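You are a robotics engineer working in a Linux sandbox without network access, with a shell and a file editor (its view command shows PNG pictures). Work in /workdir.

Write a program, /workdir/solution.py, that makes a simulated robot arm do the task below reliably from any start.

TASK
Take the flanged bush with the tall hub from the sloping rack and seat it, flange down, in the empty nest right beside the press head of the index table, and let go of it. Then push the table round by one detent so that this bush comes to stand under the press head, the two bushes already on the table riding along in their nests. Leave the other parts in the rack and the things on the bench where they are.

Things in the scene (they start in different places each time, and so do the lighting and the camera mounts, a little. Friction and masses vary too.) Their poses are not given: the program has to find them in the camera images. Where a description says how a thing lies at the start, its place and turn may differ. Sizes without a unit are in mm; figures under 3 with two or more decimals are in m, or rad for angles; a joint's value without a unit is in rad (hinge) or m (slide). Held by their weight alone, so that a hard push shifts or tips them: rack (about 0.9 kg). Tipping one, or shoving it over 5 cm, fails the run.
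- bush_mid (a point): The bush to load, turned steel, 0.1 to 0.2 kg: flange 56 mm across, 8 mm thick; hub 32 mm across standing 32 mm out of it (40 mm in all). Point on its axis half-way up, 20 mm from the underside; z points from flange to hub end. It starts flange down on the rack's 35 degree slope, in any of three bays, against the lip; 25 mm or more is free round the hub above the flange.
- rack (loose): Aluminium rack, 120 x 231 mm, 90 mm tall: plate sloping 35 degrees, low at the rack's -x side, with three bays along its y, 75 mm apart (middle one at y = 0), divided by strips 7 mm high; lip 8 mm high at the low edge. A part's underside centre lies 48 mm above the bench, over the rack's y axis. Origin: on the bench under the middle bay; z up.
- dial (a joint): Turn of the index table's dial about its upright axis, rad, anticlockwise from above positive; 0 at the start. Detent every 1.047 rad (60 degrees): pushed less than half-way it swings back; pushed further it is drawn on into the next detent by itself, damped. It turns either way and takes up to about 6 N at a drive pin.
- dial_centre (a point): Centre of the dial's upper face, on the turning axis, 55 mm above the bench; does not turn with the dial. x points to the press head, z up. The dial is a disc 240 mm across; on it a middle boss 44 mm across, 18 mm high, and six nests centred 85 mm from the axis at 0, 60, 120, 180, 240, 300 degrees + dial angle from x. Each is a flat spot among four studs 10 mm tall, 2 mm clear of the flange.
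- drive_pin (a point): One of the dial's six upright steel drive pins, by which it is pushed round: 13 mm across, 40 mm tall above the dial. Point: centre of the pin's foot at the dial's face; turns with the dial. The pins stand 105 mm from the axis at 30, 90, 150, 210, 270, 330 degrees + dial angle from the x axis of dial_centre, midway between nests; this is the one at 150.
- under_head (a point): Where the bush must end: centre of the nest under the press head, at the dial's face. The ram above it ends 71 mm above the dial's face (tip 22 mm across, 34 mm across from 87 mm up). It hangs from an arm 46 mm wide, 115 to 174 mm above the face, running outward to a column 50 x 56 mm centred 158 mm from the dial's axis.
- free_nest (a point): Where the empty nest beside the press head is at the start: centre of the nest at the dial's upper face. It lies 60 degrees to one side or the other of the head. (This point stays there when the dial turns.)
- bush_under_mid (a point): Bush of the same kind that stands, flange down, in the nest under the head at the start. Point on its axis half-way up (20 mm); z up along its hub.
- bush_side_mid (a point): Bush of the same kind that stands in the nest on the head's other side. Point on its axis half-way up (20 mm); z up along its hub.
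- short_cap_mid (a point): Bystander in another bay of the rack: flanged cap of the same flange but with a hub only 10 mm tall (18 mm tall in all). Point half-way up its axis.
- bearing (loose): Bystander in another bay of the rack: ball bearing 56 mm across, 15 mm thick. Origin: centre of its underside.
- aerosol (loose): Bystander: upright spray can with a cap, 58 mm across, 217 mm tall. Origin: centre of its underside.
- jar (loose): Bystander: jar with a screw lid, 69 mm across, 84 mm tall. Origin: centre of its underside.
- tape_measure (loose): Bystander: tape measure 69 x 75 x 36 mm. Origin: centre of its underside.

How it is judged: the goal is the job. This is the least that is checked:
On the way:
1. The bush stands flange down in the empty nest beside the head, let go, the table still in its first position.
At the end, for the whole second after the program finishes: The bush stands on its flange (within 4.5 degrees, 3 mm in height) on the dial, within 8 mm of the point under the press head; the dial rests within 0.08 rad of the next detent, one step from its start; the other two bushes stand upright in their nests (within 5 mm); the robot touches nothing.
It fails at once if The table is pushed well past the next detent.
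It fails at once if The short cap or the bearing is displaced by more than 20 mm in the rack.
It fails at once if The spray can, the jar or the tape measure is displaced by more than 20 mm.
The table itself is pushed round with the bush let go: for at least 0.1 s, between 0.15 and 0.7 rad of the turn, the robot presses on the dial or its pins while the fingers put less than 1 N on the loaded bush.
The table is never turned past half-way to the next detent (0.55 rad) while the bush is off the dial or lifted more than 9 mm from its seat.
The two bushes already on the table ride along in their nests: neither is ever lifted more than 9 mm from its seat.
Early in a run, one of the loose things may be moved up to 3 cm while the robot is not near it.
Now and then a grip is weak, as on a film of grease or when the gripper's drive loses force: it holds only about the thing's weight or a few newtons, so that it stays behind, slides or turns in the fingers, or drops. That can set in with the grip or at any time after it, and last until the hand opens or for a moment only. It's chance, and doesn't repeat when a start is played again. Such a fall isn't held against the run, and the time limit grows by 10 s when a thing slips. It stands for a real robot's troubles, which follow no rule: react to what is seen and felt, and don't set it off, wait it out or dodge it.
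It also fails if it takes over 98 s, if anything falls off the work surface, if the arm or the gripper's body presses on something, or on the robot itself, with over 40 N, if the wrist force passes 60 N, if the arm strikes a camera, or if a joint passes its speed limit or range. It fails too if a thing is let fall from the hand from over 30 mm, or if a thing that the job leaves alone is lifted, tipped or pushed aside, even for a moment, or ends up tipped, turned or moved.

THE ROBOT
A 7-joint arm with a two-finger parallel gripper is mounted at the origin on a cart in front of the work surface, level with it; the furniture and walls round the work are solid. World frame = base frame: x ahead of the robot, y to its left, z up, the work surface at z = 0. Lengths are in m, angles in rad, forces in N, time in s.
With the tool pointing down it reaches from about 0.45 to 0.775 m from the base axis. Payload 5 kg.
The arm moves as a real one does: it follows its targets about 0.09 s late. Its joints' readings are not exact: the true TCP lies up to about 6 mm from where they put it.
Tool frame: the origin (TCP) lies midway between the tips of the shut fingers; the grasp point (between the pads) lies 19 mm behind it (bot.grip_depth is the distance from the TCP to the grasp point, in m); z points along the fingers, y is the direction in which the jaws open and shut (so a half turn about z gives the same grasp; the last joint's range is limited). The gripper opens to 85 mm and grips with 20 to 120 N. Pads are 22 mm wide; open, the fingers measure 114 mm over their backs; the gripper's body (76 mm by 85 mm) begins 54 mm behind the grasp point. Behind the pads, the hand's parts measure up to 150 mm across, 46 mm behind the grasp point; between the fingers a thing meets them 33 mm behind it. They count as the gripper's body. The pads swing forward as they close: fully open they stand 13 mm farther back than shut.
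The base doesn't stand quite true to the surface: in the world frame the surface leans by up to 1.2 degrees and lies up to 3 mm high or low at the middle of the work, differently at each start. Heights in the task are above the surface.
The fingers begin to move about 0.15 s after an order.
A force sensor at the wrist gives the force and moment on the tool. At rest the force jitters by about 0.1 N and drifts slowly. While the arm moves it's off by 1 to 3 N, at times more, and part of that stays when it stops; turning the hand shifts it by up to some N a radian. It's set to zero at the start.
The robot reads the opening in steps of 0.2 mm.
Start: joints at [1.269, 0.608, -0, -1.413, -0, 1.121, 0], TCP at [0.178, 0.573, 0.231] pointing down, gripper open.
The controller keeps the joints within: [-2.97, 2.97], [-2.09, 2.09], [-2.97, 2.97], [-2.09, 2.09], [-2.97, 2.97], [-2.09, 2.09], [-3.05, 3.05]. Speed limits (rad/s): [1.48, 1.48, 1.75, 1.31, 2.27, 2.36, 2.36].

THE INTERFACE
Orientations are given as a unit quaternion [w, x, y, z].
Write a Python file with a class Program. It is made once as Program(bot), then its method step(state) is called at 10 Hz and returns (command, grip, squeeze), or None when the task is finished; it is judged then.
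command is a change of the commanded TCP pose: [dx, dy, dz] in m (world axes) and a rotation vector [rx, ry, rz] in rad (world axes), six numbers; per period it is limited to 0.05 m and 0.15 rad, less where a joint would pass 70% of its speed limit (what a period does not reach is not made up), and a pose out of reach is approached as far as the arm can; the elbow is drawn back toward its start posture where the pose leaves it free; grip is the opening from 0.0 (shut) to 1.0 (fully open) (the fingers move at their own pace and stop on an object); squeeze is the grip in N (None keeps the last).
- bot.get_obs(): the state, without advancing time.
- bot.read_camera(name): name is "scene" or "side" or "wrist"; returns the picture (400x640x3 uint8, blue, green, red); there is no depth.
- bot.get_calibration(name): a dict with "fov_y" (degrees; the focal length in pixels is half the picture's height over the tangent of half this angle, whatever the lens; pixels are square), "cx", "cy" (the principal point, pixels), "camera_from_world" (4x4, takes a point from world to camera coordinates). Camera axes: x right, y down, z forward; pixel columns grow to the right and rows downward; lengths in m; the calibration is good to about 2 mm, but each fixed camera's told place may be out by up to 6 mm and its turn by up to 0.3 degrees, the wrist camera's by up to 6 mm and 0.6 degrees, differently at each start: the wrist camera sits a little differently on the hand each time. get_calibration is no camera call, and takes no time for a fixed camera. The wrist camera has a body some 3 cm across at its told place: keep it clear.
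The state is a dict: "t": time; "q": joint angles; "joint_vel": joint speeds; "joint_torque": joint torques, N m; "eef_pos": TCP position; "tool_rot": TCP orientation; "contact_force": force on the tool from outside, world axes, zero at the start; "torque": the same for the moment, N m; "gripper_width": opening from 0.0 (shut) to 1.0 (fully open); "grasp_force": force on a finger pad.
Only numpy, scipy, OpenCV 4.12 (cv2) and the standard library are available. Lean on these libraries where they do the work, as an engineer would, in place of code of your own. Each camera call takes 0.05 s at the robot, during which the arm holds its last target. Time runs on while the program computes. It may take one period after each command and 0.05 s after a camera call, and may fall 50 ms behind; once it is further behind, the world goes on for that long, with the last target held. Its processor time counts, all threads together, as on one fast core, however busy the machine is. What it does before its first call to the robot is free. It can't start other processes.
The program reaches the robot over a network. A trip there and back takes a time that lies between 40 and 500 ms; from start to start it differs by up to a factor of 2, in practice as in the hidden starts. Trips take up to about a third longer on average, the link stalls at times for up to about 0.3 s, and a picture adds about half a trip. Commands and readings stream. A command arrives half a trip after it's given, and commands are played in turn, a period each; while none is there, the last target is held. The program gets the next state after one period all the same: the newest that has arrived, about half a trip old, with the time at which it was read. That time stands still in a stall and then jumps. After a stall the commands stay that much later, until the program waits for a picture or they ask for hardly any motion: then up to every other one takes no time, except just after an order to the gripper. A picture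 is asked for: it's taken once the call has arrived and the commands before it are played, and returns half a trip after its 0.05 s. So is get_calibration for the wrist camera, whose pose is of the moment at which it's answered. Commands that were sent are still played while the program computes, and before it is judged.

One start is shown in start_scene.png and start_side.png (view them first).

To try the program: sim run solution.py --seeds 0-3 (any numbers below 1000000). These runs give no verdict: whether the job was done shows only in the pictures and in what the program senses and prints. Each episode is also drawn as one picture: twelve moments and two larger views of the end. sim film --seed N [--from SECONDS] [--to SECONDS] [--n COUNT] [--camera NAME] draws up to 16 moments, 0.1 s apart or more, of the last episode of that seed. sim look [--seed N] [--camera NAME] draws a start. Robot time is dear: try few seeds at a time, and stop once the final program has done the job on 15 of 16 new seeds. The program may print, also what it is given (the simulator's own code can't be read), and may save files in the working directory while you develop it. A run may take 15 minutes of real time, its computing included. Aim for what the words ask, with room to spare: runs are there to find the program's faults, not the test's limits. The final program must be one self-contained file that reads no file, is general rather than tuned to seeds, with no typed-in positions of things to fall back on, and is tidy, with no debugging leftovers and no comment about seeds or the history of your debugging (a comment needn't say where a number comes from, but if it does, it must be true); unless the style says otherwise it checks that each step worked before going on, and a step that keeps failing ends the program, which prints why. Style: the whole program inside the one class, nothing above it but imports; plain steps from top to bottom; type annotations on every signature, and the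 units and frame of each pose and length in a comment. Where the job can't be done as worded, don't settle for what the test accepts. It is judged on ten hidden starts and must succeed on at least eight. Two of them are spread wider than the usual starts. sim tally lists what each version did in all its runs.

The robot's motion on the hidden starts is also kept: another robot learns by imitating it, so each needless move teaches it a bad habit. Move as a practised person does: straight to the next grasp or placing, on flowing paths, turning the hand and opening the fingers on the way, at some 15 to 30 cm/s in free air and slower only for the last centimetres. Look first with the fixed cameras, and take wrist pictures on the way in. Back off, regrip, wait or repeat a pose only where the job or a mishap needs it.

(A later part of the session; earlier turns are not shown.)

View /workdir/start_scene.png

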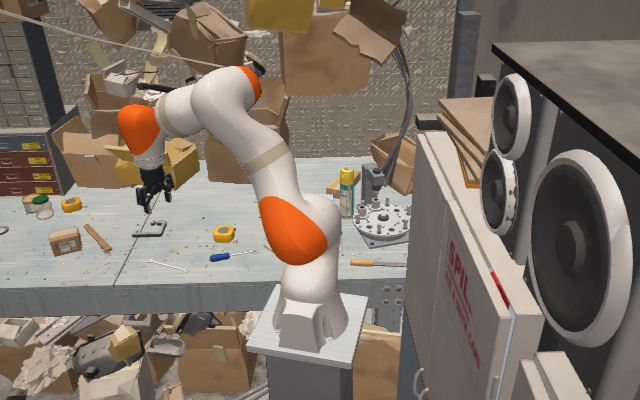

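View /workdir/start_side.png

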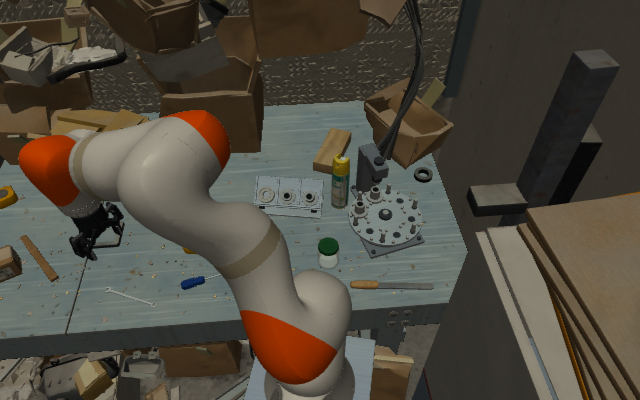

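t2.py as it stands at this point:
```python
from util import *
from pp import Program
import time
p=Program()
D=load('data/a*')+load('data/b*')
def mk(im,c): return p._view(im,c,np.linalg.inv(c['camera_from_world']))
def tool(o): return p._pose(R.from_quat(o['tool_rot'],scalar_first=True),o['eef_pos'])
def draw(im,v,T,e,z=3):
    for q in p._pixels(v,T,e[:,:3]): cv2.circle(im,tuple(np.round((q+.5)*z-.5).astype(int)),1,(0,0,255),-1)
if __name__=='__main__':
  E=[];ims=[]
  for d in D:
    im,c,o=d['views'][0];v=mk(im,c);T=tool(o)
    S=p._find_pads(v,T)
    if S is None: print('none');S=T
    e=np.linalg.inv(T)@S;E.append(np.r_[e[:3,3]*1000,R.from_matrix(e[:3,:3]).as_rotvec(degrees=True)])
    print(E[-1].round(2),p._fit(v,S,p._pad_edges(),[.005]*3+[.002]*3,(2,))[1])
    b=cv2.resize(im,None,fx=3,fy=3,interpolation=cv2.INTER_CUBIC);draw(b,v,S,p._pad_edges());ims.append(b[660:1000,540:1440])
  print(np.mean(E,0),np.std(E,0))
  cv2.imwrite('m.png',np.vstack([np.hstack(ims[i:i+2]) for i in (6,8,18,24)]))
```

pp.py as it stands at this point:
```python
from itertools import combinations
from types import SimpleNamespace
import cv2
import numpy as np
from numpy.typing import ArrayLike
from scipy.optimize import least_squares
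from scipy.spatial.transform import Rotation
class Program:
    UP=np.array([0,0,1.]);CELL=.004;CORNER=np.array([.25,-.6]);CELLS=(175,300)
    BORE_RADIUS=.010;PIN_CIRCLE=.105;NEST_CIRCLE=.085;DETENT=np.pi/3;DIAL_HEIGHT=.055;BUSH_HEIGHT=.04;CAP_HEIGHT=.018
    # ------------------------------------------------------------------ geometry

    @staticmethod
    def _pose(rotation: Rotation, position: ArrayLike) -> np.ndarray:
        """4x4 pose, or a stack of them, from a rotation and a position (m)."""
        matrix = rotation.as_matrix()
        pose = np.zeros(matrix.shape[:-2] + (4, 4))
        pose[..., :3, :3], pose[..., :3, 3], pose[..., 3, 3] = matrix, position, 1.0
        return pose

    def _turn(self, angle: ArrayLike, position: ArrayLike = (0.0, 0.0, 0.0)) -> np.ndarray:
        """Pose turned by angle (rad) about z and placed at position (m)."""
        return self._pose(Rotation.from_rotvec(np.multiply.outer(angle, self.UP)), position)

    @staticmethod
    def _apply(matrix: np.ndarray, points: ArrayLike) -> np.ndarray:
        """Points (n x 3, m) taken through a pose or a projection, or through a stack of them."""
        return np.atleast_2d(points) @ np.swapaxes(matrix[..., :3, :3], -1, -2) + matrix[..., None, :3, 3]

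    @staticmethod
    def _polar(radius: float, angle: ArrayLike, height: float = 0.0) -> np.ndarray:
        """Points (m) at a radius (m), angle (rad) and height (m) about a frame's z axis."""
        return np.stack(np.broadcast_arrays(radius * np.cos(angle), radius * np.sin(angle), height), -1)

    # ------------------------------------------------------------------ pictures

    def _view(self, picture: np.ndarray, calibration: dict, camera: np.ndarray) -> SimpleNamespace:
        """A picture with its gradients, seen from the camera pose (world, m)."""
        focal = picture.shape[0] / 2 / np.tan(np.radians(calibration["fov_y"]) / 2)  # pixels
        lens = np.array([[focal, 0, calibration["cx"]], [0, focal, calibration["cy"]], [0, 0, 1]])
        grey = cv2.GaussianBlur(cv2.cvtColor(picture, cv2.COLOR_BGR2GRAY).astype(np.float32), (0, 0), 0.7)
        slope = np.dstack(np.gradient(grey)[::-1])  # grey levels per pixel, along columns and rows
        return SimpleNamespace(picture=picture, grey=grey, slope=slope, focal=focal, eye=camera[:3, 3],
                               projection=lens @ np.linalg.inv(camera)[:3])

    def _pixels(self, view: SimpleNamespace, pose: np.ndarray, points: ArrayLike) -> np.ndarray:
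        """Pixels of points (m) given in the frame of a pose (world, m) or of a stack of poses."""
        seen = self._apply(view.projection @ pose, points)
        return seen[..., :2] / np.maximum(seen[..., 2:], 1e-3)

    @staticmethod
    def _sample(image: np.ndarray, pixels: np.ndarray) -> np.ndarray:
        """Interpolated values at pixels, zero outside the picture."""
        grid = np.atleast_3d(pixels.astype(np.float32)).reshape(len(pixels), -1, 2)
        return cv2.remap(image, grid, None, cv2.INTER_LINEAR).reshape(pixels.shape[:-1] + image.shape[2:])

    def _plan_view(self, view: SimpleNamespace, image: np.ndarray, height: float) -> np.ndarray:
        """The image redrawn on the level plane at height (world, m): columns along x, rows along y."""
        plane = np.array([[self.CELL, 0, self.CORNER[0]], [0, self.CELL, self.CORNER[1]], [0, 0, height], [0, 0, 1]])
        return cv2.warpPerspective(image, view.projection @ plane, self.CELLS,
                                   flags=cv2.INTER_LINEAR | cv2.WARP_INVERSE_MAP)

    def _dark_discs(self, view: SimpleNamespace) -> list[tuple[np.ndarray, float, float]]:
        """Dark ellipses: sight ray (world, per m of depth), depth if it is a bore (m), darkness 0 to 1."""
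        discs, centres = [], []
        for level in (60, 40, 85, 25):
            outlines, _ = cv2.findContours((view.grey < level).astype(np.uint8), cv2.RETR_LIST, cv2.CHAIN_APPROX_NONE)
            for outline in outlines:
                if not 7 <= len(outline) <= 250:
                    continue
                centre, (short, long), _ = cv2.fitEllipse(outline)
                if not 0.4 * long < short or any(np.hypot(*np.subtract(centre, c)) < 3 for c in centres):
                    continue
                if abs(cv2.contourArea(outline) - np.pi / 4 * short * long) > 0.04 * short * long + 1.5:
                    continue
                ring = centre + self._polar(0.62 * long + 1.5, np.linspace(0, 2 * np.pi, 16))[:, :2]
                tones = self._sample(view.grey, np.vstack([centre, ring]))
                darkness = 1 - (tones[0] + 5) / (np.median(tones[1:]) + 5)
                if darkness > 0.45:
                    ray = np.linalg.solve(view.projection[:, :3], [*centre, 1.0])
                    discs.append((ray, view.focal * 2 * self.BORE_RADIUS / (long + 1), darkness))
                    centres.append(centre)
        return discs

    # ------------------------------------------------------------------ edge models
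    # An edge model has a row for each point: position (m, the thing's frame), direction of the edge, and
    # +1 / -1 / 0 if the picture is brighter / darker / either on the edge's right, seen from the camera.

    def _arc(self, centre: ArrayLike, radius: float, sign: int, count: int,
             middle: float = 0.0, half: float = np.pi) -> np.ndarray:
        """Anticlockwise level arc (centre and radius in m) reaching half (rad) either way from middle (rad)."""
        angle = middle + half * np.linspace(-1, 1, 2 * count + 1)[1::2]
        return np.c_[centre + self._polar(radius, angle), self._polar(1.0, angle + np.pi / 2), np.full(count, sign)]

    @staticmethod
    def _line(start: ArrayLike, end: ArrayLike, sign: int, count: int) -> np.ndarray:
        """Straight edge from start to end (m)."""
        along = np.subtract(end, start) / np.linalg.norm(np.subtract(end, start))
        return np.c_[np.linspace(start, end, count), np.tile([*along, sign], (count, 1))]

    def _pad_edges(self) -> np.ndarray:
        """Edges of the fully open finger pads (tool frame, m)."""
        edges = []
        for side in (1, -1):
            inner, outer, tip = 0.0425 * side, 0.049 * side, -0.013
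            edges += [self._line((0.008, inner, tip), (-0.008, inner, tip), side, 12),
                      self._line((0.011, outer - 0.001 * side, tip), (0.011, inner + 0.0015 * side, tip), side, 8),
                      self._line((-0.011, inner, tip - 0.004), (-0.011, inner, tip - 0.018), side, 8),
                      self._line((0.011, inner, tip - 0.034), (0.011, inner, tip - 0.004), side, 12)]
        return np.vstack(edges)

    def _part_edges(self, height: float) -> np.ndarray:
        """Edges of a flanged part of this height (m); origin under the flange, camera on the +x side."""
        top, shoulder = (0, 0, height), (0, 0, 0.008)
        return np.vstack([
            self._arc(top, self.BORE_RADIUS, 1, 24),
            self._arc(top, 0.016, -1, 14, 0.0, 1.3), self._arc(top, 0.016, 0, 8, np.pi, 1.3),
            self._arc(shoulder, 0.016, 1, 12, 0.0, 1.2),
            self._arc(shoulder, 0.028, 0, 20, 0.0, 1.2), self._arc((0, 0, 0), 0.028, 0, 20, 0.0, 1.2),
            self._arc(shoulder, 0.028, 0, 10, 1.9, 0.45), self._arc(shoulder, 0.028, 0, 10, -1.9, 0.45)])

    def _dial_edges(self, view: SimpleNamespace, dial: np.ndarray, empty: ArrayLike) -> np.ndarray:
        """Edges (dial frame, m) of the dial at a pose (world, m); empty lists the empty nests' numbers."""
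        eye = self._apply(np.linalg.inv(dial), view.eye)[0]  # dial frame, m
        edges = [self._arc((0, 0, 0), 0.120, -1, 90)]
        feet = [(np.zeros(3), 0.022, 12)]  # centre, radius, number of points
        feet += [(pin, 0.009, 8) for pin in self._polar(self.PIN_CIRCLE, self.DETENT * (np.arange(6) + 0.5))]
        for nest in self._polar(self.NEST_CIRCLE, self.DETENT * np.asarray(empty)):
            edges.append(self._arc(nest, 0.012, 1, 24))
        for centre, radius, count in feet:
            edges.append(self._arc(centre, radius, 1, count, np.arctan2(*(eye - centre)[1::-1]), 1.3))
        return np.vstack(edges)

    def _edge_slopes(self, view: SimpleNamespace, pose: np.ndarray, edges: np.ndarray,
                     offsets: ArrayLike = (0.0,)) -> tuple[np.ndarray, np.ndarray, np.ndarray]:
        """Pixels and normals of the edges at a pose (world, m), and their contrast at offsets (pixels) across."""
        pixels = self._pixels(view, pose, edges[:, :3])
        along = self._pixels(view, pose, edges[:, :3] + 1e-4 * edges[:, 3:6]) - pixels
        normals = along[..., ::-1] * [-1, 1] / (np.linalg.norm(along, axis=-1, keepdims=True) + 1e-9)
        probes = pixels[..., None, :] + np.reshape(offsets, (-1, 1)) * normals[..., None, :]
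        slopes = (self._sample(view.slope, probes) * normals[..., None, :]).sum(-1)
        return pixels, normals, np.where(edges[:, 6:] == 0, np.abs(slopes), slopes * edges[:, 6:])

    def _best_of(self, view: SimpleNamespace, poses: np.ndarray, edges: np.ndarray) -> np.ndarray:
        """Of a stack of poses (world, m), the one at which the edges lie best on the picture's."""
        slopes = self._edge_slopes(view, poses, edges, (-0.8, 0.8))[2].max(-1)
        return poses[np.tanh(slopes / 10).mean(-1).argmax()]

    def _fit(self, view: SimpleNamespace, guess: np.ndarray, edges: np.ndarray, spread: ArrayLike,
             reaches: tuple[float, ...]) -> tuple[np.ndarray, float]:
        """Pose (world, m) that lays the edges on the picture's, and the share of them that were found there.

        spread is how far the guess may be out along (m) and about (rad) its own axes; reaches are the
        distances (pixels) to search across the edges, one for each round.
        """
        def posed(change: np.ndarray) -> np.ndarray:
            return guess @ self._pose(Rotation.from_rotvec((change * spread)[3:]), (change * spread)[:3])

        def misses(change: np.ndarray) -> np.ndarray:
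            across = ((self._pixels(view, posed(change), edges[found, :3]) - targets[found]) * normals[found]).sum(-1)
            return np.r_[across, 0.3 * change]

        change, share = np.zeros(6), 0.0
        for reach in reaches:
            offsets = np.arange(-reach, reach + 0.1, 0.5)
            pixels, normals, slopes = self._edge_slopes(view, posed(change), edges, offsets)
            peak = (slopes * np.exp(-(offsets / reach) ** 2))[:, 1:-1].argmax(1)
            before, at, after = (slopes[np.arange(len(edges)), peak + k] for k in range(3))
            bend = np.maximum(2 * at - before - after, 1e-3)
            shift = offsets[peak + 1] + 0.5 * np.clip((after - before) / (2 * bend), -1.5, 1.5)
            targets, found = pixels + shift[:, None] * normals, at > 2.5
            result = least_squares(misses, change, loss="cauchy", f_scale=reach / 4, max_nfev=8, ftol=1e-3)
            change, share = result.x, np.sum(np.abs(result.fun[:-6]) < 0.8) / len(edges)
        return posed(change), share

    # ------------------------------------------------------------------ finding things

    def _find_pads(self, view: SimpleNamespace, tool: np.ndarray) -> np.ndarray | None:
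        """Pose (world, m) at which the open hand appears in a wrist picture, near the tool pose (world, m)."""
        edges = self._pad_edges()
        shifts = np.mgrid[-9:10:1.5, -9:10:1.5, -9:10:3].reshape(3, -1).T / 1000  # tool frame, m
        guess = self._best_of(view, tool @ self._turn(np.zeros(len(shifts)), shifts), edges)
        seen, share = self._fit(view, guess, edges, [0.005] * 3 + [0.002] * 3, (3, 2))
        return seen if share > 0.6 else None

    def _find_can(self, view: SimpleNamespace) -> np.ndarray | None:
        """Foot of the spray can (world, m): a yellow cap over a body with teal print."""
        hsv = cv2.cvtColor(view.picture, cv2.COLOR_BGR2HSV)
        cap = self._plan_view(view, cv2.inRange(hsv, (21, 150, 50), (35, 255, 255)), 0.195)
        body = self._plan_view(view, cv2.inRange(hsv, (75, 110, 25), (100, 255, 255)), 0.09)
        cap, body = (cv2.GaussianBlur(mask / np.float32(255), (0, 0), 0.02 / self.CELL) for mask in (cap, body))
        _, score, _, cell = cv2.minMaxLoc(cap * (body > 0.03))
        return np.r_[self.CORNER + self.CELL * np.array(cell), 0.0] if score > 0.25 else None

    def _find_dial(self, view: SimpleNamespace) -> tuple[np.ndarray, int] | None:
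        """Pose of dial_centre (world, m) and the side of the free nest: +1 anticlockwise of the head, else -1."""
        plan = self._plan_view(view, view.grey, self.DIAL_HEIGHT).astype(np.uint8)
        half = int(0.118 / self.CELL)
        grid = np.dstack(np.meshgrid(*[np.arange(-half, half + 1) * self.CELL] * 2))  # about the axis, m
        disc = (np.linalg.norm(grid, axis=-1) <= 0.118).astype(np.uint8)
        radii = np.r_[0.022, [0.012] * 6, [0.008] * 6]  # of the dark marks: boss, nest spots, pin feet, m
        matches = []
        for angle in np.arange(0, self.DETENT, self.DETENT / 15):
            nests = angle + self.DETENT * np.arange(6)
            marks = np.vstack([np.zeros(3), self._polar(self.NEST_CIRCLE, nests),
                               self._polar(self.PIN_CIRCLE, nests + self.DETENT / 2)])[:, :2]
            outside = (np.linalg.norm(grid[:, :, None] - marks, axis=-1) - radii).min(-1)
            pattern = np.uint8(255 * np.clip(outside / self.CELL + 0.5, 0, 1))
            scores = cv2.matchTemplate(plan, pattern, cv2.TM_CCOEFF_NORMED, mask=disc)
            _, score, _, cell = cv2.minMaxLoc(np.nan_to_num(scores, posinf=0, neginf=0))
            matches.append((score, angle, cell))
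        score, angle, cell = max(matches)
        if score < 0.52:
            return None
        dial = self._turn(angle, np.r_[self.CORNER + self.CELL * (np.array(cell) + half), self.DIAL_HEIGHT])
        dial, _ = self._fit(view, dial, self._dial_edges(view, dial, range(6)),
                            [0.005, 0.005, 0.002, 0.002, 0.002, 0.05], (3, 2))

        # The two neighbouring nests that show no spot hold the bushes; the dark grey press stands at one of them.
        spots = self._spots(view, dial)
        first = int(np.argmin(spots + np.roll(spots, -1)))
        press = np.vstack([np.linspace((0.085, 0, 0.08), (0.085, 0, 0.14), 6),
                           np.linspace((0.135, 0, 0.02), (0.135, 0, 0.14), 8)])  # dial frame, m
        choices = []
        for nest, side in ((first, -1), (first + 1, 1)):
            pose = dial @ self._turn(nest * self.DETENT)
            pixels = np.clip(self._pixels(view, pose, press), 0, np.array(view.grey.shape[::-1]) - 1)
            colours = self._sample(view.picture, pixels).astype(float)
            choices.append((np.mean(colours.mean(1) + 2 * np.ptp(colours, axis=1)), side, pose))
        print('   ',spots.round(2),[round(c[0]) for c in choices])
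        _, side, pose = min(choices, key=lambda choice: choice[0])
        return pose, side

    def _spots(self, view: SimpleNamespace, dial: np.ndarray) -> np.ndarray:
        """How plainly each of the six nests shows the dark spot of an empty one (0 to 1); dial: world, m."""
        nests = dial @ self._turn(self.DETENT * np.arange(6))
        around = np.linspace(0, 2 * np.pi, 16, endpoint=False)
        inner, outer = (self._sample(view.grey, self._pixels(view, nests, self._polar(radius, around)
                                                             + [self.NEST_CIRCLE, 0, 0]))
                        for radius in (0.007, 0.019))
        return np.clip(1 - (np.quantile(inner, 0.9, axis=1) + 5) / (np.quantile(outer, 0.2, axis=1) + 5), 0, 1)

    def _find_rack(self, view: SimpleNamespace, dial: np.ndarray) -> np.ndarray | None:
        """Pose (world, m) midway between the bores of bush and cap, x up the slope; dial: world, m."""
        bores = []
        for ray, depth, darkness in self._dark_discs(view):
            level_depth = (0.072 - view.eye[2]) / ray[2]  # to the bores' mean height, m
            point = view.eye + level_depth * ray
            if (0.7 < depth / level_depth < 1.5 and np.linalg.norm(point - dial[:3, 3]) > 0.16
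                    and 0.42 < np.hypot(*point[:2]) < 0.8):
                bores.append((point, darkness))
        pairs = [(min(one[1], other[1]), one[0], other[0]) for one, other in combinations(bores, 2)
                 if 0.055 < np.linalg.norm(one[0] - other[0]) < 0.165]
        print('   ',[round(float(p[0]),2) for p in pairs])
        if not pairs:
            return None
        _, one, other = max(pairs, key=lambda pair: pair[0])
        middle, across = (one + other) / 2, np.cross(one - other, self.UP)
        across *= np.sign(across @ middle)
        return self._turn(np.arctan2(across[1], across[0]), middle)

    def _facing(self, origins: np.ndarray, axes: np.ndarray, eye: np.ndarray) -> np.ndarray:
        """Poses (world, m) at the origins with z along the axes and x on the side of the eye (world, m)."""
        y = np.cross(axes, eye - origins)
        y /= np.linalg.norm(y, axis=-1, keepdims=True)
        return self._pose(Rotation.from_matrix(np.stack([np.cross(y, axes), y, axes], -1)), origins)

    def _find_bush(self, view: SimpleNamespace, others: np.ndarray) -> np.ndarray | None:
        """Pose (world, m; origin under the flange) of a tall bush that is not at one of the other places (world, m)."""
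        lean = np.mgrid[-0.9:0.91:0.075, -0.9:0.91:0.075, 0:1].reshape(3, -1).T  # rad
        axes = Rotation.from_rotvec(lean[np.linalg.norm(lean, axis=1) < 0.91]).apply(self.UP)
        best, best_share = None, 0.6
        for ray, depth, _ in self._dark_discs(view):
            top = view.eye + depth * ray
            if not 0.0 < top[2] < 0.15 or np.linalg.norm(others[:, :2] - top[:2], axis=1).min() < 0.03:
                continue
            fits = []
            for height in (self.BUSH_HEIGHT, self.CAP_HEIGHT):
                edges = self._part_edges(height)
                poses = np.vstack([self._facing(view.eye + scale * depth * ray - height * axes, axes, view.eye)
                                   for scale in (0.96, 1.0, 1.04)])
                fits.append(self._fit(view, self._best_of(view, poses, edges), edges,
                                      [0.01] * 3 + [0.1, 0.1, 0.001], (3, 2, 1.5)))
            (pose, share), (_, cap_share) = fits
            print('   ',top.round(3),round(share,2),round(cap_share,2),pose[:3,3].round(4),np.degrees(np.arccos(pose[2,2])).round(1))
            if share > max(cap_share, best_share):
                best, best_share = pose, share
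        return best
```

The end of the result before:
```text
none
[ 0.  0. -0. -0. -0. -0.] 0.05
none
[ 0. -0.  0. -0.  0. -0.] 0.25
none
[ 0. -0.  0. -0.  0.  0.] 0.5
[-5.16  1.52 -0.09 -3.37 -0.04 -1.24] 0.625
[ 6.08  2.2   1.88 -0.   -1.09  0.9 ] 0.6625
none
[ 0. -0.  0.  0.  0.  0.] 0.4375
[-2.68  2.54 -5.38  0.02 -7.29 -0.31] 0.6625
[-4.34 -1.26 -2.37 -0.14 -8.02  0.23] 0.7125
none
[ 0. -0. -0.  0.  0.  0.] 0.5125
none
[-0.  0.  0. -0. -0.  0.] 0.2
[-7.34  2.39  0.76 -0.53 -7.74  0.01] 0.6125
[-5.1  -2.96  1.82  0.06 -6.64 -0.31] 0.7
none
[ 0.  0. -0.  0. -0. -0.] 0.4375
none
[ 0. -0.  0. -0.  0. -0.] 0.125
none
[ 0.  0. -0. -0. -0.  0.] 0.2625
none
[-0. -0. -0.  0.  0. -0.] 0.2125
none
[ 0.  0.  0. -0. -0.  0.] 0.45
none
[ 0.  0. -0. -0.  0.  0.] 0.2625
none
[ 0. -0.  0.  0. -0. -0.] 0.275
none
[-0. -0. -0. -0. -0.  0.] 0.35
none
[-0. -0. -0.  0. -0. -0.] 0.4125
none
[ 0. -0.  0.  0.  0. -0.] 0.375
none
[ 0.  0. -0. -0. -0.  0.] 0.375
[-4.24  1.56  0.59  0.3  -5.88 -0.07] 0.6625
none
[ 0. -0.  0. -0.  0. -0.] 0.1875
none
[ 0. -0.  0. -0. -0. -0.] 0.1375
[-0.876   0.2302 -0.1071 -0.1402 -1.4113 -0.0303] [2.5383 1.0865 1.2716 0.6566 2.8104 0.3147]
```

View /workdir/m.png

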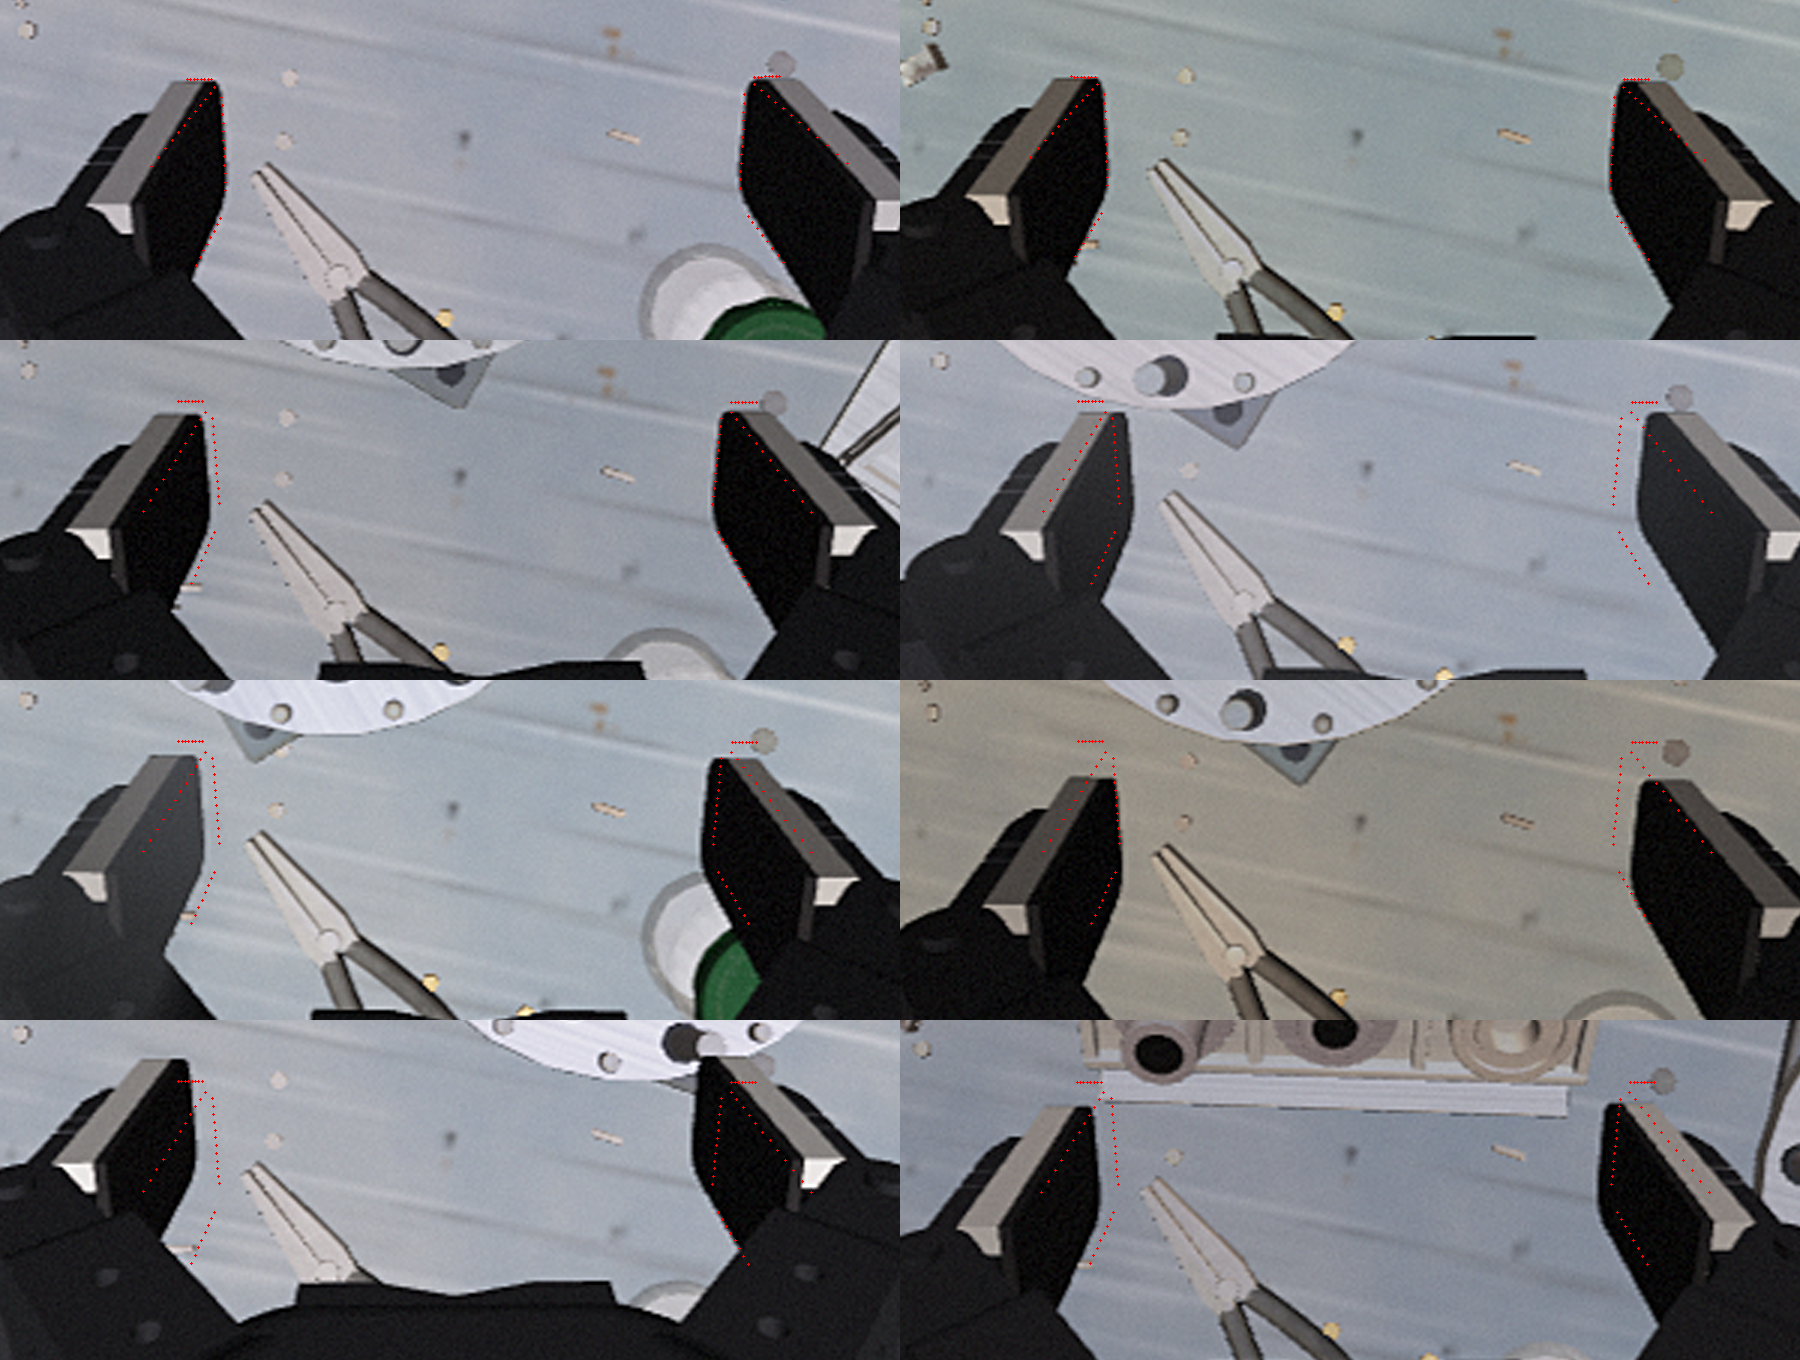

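```bash
cd /workdir; cat > t3.py <<'E'
from t2 import *
from scipy.optimize import least_squares
def edges(g):
    inner,tip,w,face,out,xt=g
    E=[]
    for s in (1,-1):
        E+=[p._line((.007,inner*s,tip),(-.007,inner*s,tip),s,12),
            p._line((xt,(out-.001)*s,tip),(xt,(inner+.0015)*s,tip),s,8),
            p._line((-w,inner*s,tip-.005),(-w,inner*s,tip-.018),s,8),
            p._line((w,face*s,tip-.034),(w,face*s,tip-.005),s,12)]
    return np.vstack(E)
g=np.array([.0425,-.013,.011,.0438,.049,.0105])
V=[(mk(*d['views'][0][:2]),tool(d['views'][0][2])) for d in D]
sh=np.mgrid[-9:10:1.5,-9:10:1.5,-9:10:3].reshape(3,-1).T/1000
for it in range(3):
    e=edges(g);S=[];obs=[]
    for v,T in V:
        s=p._best_of(v,T@p._turn(np.zeros(len(sh)),sh),e)
        s,share=p._fit(v,s,e,[.005]*3+[1e-5]*3,(3,2))
        off=np.arange(-3,3.1,.1);px,n,sl=p._edge_slopes(v,s,e,off)
        obs.append((px+off[sl.argmax(1)][:,None]*n,n,sl.max(1)));S.append((np.linalg.inv(T)@s)[:3,3])
    S=np.array(S);print('mean',S.mean(0)*1e3,S.std(0)*1e3,share)
    if it==0: print(np.mean([o[2] for o in obs],0).round())
    def res(x):
        gg=g.copy();gg[[2,3,5]]=x[:3]/1e3;e=edges(gg);r=[]
        for i,(v,T) in enumerate(V):
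            q=x[3+6*i:9+6*i]
            s=T@p._pose(R.from_rotvec(q[3:]*.004),q[:3]/1e3)
            r+=[((p._pixels(v,s,e[:,:3])-obs[i][0])*obs[i][1]).sum(1),q[3:]*1.]
        return np.concatenate(r)
    r=least_squares(res,np.r_[g[[2,3,5]]*1e3,np.c_[S*1e3,0*S].ravel()],loss='cauchy',f_scale=.5,max_nfev=15)
    g[[2,3,5]]=r.x[:3]/1e3;print(g,r.x[3:].reshape(-1,6).mean(0),np.median(abs(r.fun)))
print(r.fun.reshape(len(V),-1).mean(0).round(1))
print((S*1e3).round(1))
E
python3 t3.py
```

```text
mean [ 0.3926  0.2651 -2.0679] [2.4934 2.237  2.424 ] 0.7
[56. 54. 55. 55. 55. 56. 55. 55. 54. 53. 54. 56. 26. 26. 27. 33. 44. 53. 57. 58. 57. 56. 55. 56. 55. 56. 57. 52. 33. 32. 32. 33. 32. 33. 32. 32. 33. 33. 32.
 41. 57. 57. 57. 57. 56. 56. 56. 56. 56. 56. 55. 55. 30. 31. 30. 31. 37. 49. 56. 58. 59. 60. 61. 61. 60. 61. 59. 59. 31. 31. 31. 31. 31. 31. 31. 31. 31. 31.
 31. 37.]
[ 0.0425 -0.013   0.0109  0.0441  0.049   0.0092] [ 0.2337  0.2619 -1.591   0.4563 -0.0054  0.3134] 0.1652705595854685
mean [ 0.228   0.279  -1.6103] [2.5009 2.2521 2.504 ] 0.9125
[ 0.0425 -0.013   0.0109  0.0441  0.049   0.0091] [ 0.2768  0.2592 -1.5842  0.4088 -0.005   0.1661] 0.16632916021819633
mean [ 0.2747  0.2763 -1.5658] [2.5015 2.2524 2.5152] 0.9125
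[ 0.0425 -0.013   0.0109  0.044   0.049   0.0091] [ 0.3019  0.2608 -1.5861  0.2999 -0.0077  0.1055] 0.16053828615957758
[ 0.1  0.  -0.  -0.  -0.  -0.1  0.  -0.   0.  -0.1 -0.1  0.  -0.4  0.6  0.6  0.3  0.2  0.1  0.1  0.   0.  -0.1 -0.1 -0.  -0.   0.   0.  -0.1 -0.  -0.  -0.1
 -0.1  0.   0.   0.1 -0.  -0.   0.1 -0.1 -0.2 -0.1 -0.  -0.   0.  -0.1  0.  -0.   0.  -0.   0.  -0.   0.   0.4  0.4  0.2 -0.2 -0.4 -0.2 -0.1 -0.2 -0.   0.1
 -0.  -0.  -0.   0.   0.   0.1  0.   0.  -0.   0.   0.  -0.  -0.  -0.1 -0.   0.   0.  -0.1  0.3 -0.   0.1]
[[-1.4 -3.2 -1.5]
 [-2.2  2.8 -1.8]
 [ 1.3  1.  -3. ]
 [-3.5  1.5  0.1]
 [ 5.1  2.2  2. ]
 [ 2.2  0.9  4.3]
 [ 0.9  2.7 -4.7]
 [-0.5 -1.4 -1.9]
 [ 0.9 -0.8 -2. ]
 [ 0.9  3.1 -1.9]
 [-3.7  2.3  1.2]
 [-2.4 -2.8  2.5]
 [ 2.9  0.3 -4.2]
 [ 0.8  3.7 -3.1]
 [-1.7  2.2 -1.4]
 [ 2.  -4.6 -4.1]
 [-2.1 -0.2 -3.7]
 [ 4.4 -0.4 -4.5]
 [-0.7 -2.4 -0.5]
 [-2.5  1.5 -4.6]
 [ 1.3  1.1 -2.8]
 [ 2.9  0.9 -2. ]
 [-0.4  1.3 -5.6]
 [-1.2  1.6  1.6]
 [ 5.5 -3.6  1.6]
 [-1.6 -2.6 -0.9]]
```

```bash
cd /workdir; python3 - <<'E'
s=open('percep.txt').read()
a=s.index("            inner, outer, tip =");b=s.index("        return np.vstack(edges)",a)
s=s[:a]+'''            face, backing, tip = 0.0428 * side, 0.0443 * side, -0.0135  # rubber face, metal behind it, end
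            edges += [self._line((0.007, face, tip), (-0.007, face, tip), side, 12),
                      self._line((0.0092, face + 0.0055 * side, tip), (0.0092, backing, tip), side, 8),
                      self._line((-0.011, face, tip - 0.005), (-0.011, face, tip - 0.018), side, 8),
                      self._line((0.011, backing, tip - 0.034), (0.011, backing, tip - 0.005), side, 12)]
'''+s[b:]
s=s.replace("[0.005] * 3 + [0.002] * 3","[0.005] * 3 + [0.001] * 3")
open('percep.txt','w').write(s)
E
cat head.txt percep.txt > pp.py; python3 t2.py | tail -3
cat > t4.py <<'E'
from t2 import *
ims=[]
for i,d in enumerate(D):
    print('==',i)
    sv=mk(*d['side']);im,c,o=d['views'][0];v=mk(im,c);T=tool(o)
    t0=time.process_time()
    S=p._find_pads(v,T); v=p._view(im,c,T@np.linalg.inv(S)@np.linalg.inv(c['camera_from_world']))
    t1=time.process_time()
    can=p._find_can(sv);ds=p._find_dial(sv);t2=time.process_time();dw=p._find_dial(v)
    dial,side=dw or ds
    rs=p._find_rack(sv,dial);rw=p._find_rack(v,dial)
    f=lambda T: None if T is None else (T[:3,3].round(3),round(np.degrees(np.arctan2(T[1,0],T[0,0])-np.arctan2(T[1,3],T[0,3]))))
    cd=p._apply(np.linalg.inv(dial),can)[0]*[1,side,1] if can is not None else None
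    print('dial',ds and (f(ds[0]),ds[1]),dw and (f(dw[0]),dw[1]),'rack',f(rs),f(rw),'can',can,cd.round(3),'d nest',np.hypot(cd[0]-.0425,cd[1]-.0736).round(3),round(t1-t0,2),round(t2-t1,2))
    if rw is not None: p._find_bush(v,p._apply(dial,p._polar(.085,np.arange(6)*np.pi/3)))
    b=cv2.resize(d['side'][0],None,fx=2,fy=2,interpolation=cv2.INTER_CUBIC)
    draw(b,sv,dial,np.vstack([np.linspace((.085,0,.17),(.18,0,.17),20),p._polar(.028,np.arange(20))+p._polar(.085,side*np.pi/3)]),2)
    draw(b,sv,p._turn(0,can),np.linspace((0,0,0),(0,0,.217),20),2)
    r=rw if rw is not None else rs
    if r is not None: draw(b,sv,r,np.linspace((0,0,0),(0.05,0,0),20),2)
    ims.append(b[230:530,440:920])
ims+=[ims[0]*0]*2
cv2.imwrite('m.png',np.vstack([np.hstack(ims[i:i+4]) for i in range(0,28,4)]))
E
python3 t4.py
```

View /workdir/m.png

```text
[ 5.09 -3.81  3.03  0.3   0.02 -0.25] 1.0
[-2.08 -2.8   0.24  0.52  0.01 -0.04] 0.8875
[-0.1624  0.2895 -0.2429  0.094  -0.0072  0.0402] [2.5202 2.2961 2.5199 0.2347 0.0203 0.2054]
== 0
    [0.   0.   0.54 0.52 0.51 0.5 ] [90, 170]
    [0.79, 0.67]
    [0.59, 0.48, 0.48]
dial None ((array([0.516, 0.325, 0.057]), -1), -1) rack (array([0.572, 0.001, 0.072]), -8) (array([0.571, 0.002, 0.072]), -16) can [0.722 0.172 0.   ] [ 0.097  0.238 -0.054] d nest 0.173 0.04 0.13
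    [0.578 0.075 0.111] 0.47 0.54 [0.587  0.0648 0.0616] 14.5
== 1
    [0.11 0.19 0.56 0.61 0.59 0.56] [52, 108]
    [0.79]
    [0.82]
dial ((array([ 0.516, -0.189,  0.045]), 19), -1) None rack (array([0.624, 0.169, 0.072]), -6) (array([0.634, 0.161, 0.072]), 1) can [ 0.674 -0.08   0.   ] [ 0.155 -0.112 -0.048] d nest 0.217 0.04 0.14
    [ 0.481 -0.061  0.109] 0.31 0.39 [ 0.4683 -0.0598  0.0726] 16.8
    [0.627 0.143 0.149] 0.53 0.38 [0.6467 0.1261 0.0859] 19.7
    [0.606 0.243 0.113] 0.88 0.42 [0.6351 0.2394 0.0508] 35.1
== 2
    [0.   0.63 0.63 0.64 0.65 0.  ] [173, 76]
    [0.8]
    []
dial None ((array([0.536, 0.216, 0.053]), -17), 1) rack (array([ 0.491, -0.267,  0.072]), 15) None can [0.678 0.06  0.   ] [ 0.127 -0.169 -0.053] d nest 0.257 0.03 0.13
== 3
    [0.   0.53 0.56 0.54 0.53 0.14] [137, 65]
    [0.49]
    [0.82]
dial ((array([ 0.569, -0.142,  0.052]), 18), 1) None rack (array([ 0.426, -0.148,  0.072]), 23) (array([0.51 , 0.388, 0.072]), -19) can [0.698 0.096 0.   ] [ 0.147  0.227 -0.056] d nest 0.185 0.03 0.14
    [ 0.481 -0.1    0.102] 0.38 0.35 [ 0.4817 -0.077   0.0794] 2.3
    [ 0.587 -0.025  0.106] 0.4 0.33 [ 0.5843 -0.0661  0.0494] 27.6
    [0.522 0.351 0.057] 0.59 0.77 [0.5299 0.3524 0.038 ] 10.2
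    [0.501 0.419 0.099] 0.86 0.58 [0.5221 0.4256 0.0514] 35.3
== 4
    [0.   0.   0.66 0.66 0.66 0.66] [125, 234]
    [0.79, 0.83]
    []
dial None ((array([0.498, 0.338, 0.06 ]), -31), -1) rack (array([ 0.613, -0.183,  0.072]), 22) None can [0.642 0.072 0.   ] [ 0.13   0.274 -0.056] d nest 0.218 0.03 0.12
== 5
    [0.09 0.51 0.53 0.55 0.52 0.15] [174, 71]
    [0.67, 0.66, 0.66]
    [0.7]
dial ((array([ 0.533, -0.175,  0.051]), 19), 1) None rack (array([0.581, 0.132, 0.072]), -18) (array([0.583, 0.129, 0.072]), -13) can [ 0.662 -0.044  0.   ] [ 0.132  0.129 -0.05 ] d nest 0.105 0.03 0.13
    [0.579 0.077 0.102] 0.58 0.86 [0.5896 0.051  0.057 ] 30.2
    [0.584 0.203 0.072] 0.87 0.58 [0.6052 0.2049 0.0474] 34.6
    [ 0.487 -0.062  0.098] 0.41 0.32 [ 0.4675 -0.0614  0.0636] 26.8
    [ 0.562 -0.043  0.114] 0.34 0.34 [ 0.5817 -0.063   0.0596] 24.9
== 6
    [0.16 0.16 0.59 0.6  0.59 0.58] [53, 148]
    [0.78, 0.82]
    [0.84]
dial ((array([ 0.535, -0.138,  0.056]), 27), -1) None rack (array([0.592, 0.36 , 0.072]), -16) (array([0.582, 0.352, 0.072]), -9) can [0.694 0.036 0.   ] [ 0.192 -0.137 -0.057] d nest 0.258 0.03 0.13
    [0.604 0.317 0.055] 0.82 0.89 [0.6095 0.3177 0.0507] 30.3
    [0.559 0.381 0.095] 0.85 0.52 [0.5829 0.3918 0.0538] 34.6
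== 7
    [0.02 0.03 0.54 0.58 0.56 0.53] [59, 146]
    [0.64]
    [0.85]
dial ((array([ 0.566, -0.203,  0.055]), 28), -1) None rack (array([0.562, 0.329, 0.072]), -44) (array([0.564, 0.332, 0.072]), -38) can [0.71  0.016 0.   ] [ 0.173 -0.197 -0.055] d nest 0.3 0.03 0.13
    [ 0.503 -0.092  0.099] 0.28 0.32 [ 0.5146 -0.1117  0.0596] 30.7
    [0.565 0.294 0.049] 0.77 0.81 [0.5719 0.2898 0.0427] 23.9
    [0.564 0.365 0.094] 0.86 0.5 [0.5902 0.3663 0.045 ] 34.6
== 8
    [0.   0.67 0.67 0.67 0.67 0.  ] [98, 185]
    [0.61, 0.61, 0.64]
    []
dial None ((array([0.554, 0.288, 0.06 ]), -32), -1) rack (array([ 0.466, -0.031,  0.072]), 33) None can [0.654 0.076 0.   ] [ 0.115  0.205 -0.057] d nest 0.15 0.03 0.12
== 9
    [0.2  0.56 0.55 0.55 0.56 0.  ] [102, 201]
    [0.68]
    []
dial None ((array([0.512, 0.334, 0.055]), -39), -1) rack (array([ 0.466, -0.182,  0.072]), 38) None can [0.646 0.016 0.   ] [ 0.166  0.303 -0.053] d nest 0.261 0.03 0.12
== 10
    [0.5  0.5  0.51 0.49 0.09 0.08] [122, 60]
    []
    [0.85]
dial ((array([ 0.527, -0.216,  0.054]), 6), 1) None rack None (array([0.503, 0.327, 0.072]), -68) can [0.714 0.02  0.   ] [ 0.112  0.279 -0.053] d nest 0.217 0.03 0.13
    [0.462 0.269 0.069] 0.78 0.53 [0.4817 0.2571 0.0394] 35.2
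    [0.545 0.387 0.065] 0.57 0.81 [0.5543 0.3915 0.0343] 18.9
== 11
    [0.01 0.46 0.5  0.5  0.48 0.  ] [69, 137]
    [0.55]
    [0.82]
Traceback (most recent call last):
  File "/workdir/t4.py", line 14, in <module>
    print('dial',ds and (f(ds[0]),ds[1]),dw and (f(dw[0]),dw[1]),'rack',f(rs),f(rw),'can',can,cd.round(3),'d nest',np.hypot(cd[0]-.0425,cd[1]-.0736).round(3),round(t1-t0,2),round(t2-t1,2))
                                                                                              ^^^^^^^^
AttributeError: 'NoneType' object has no attribute 'round'
```

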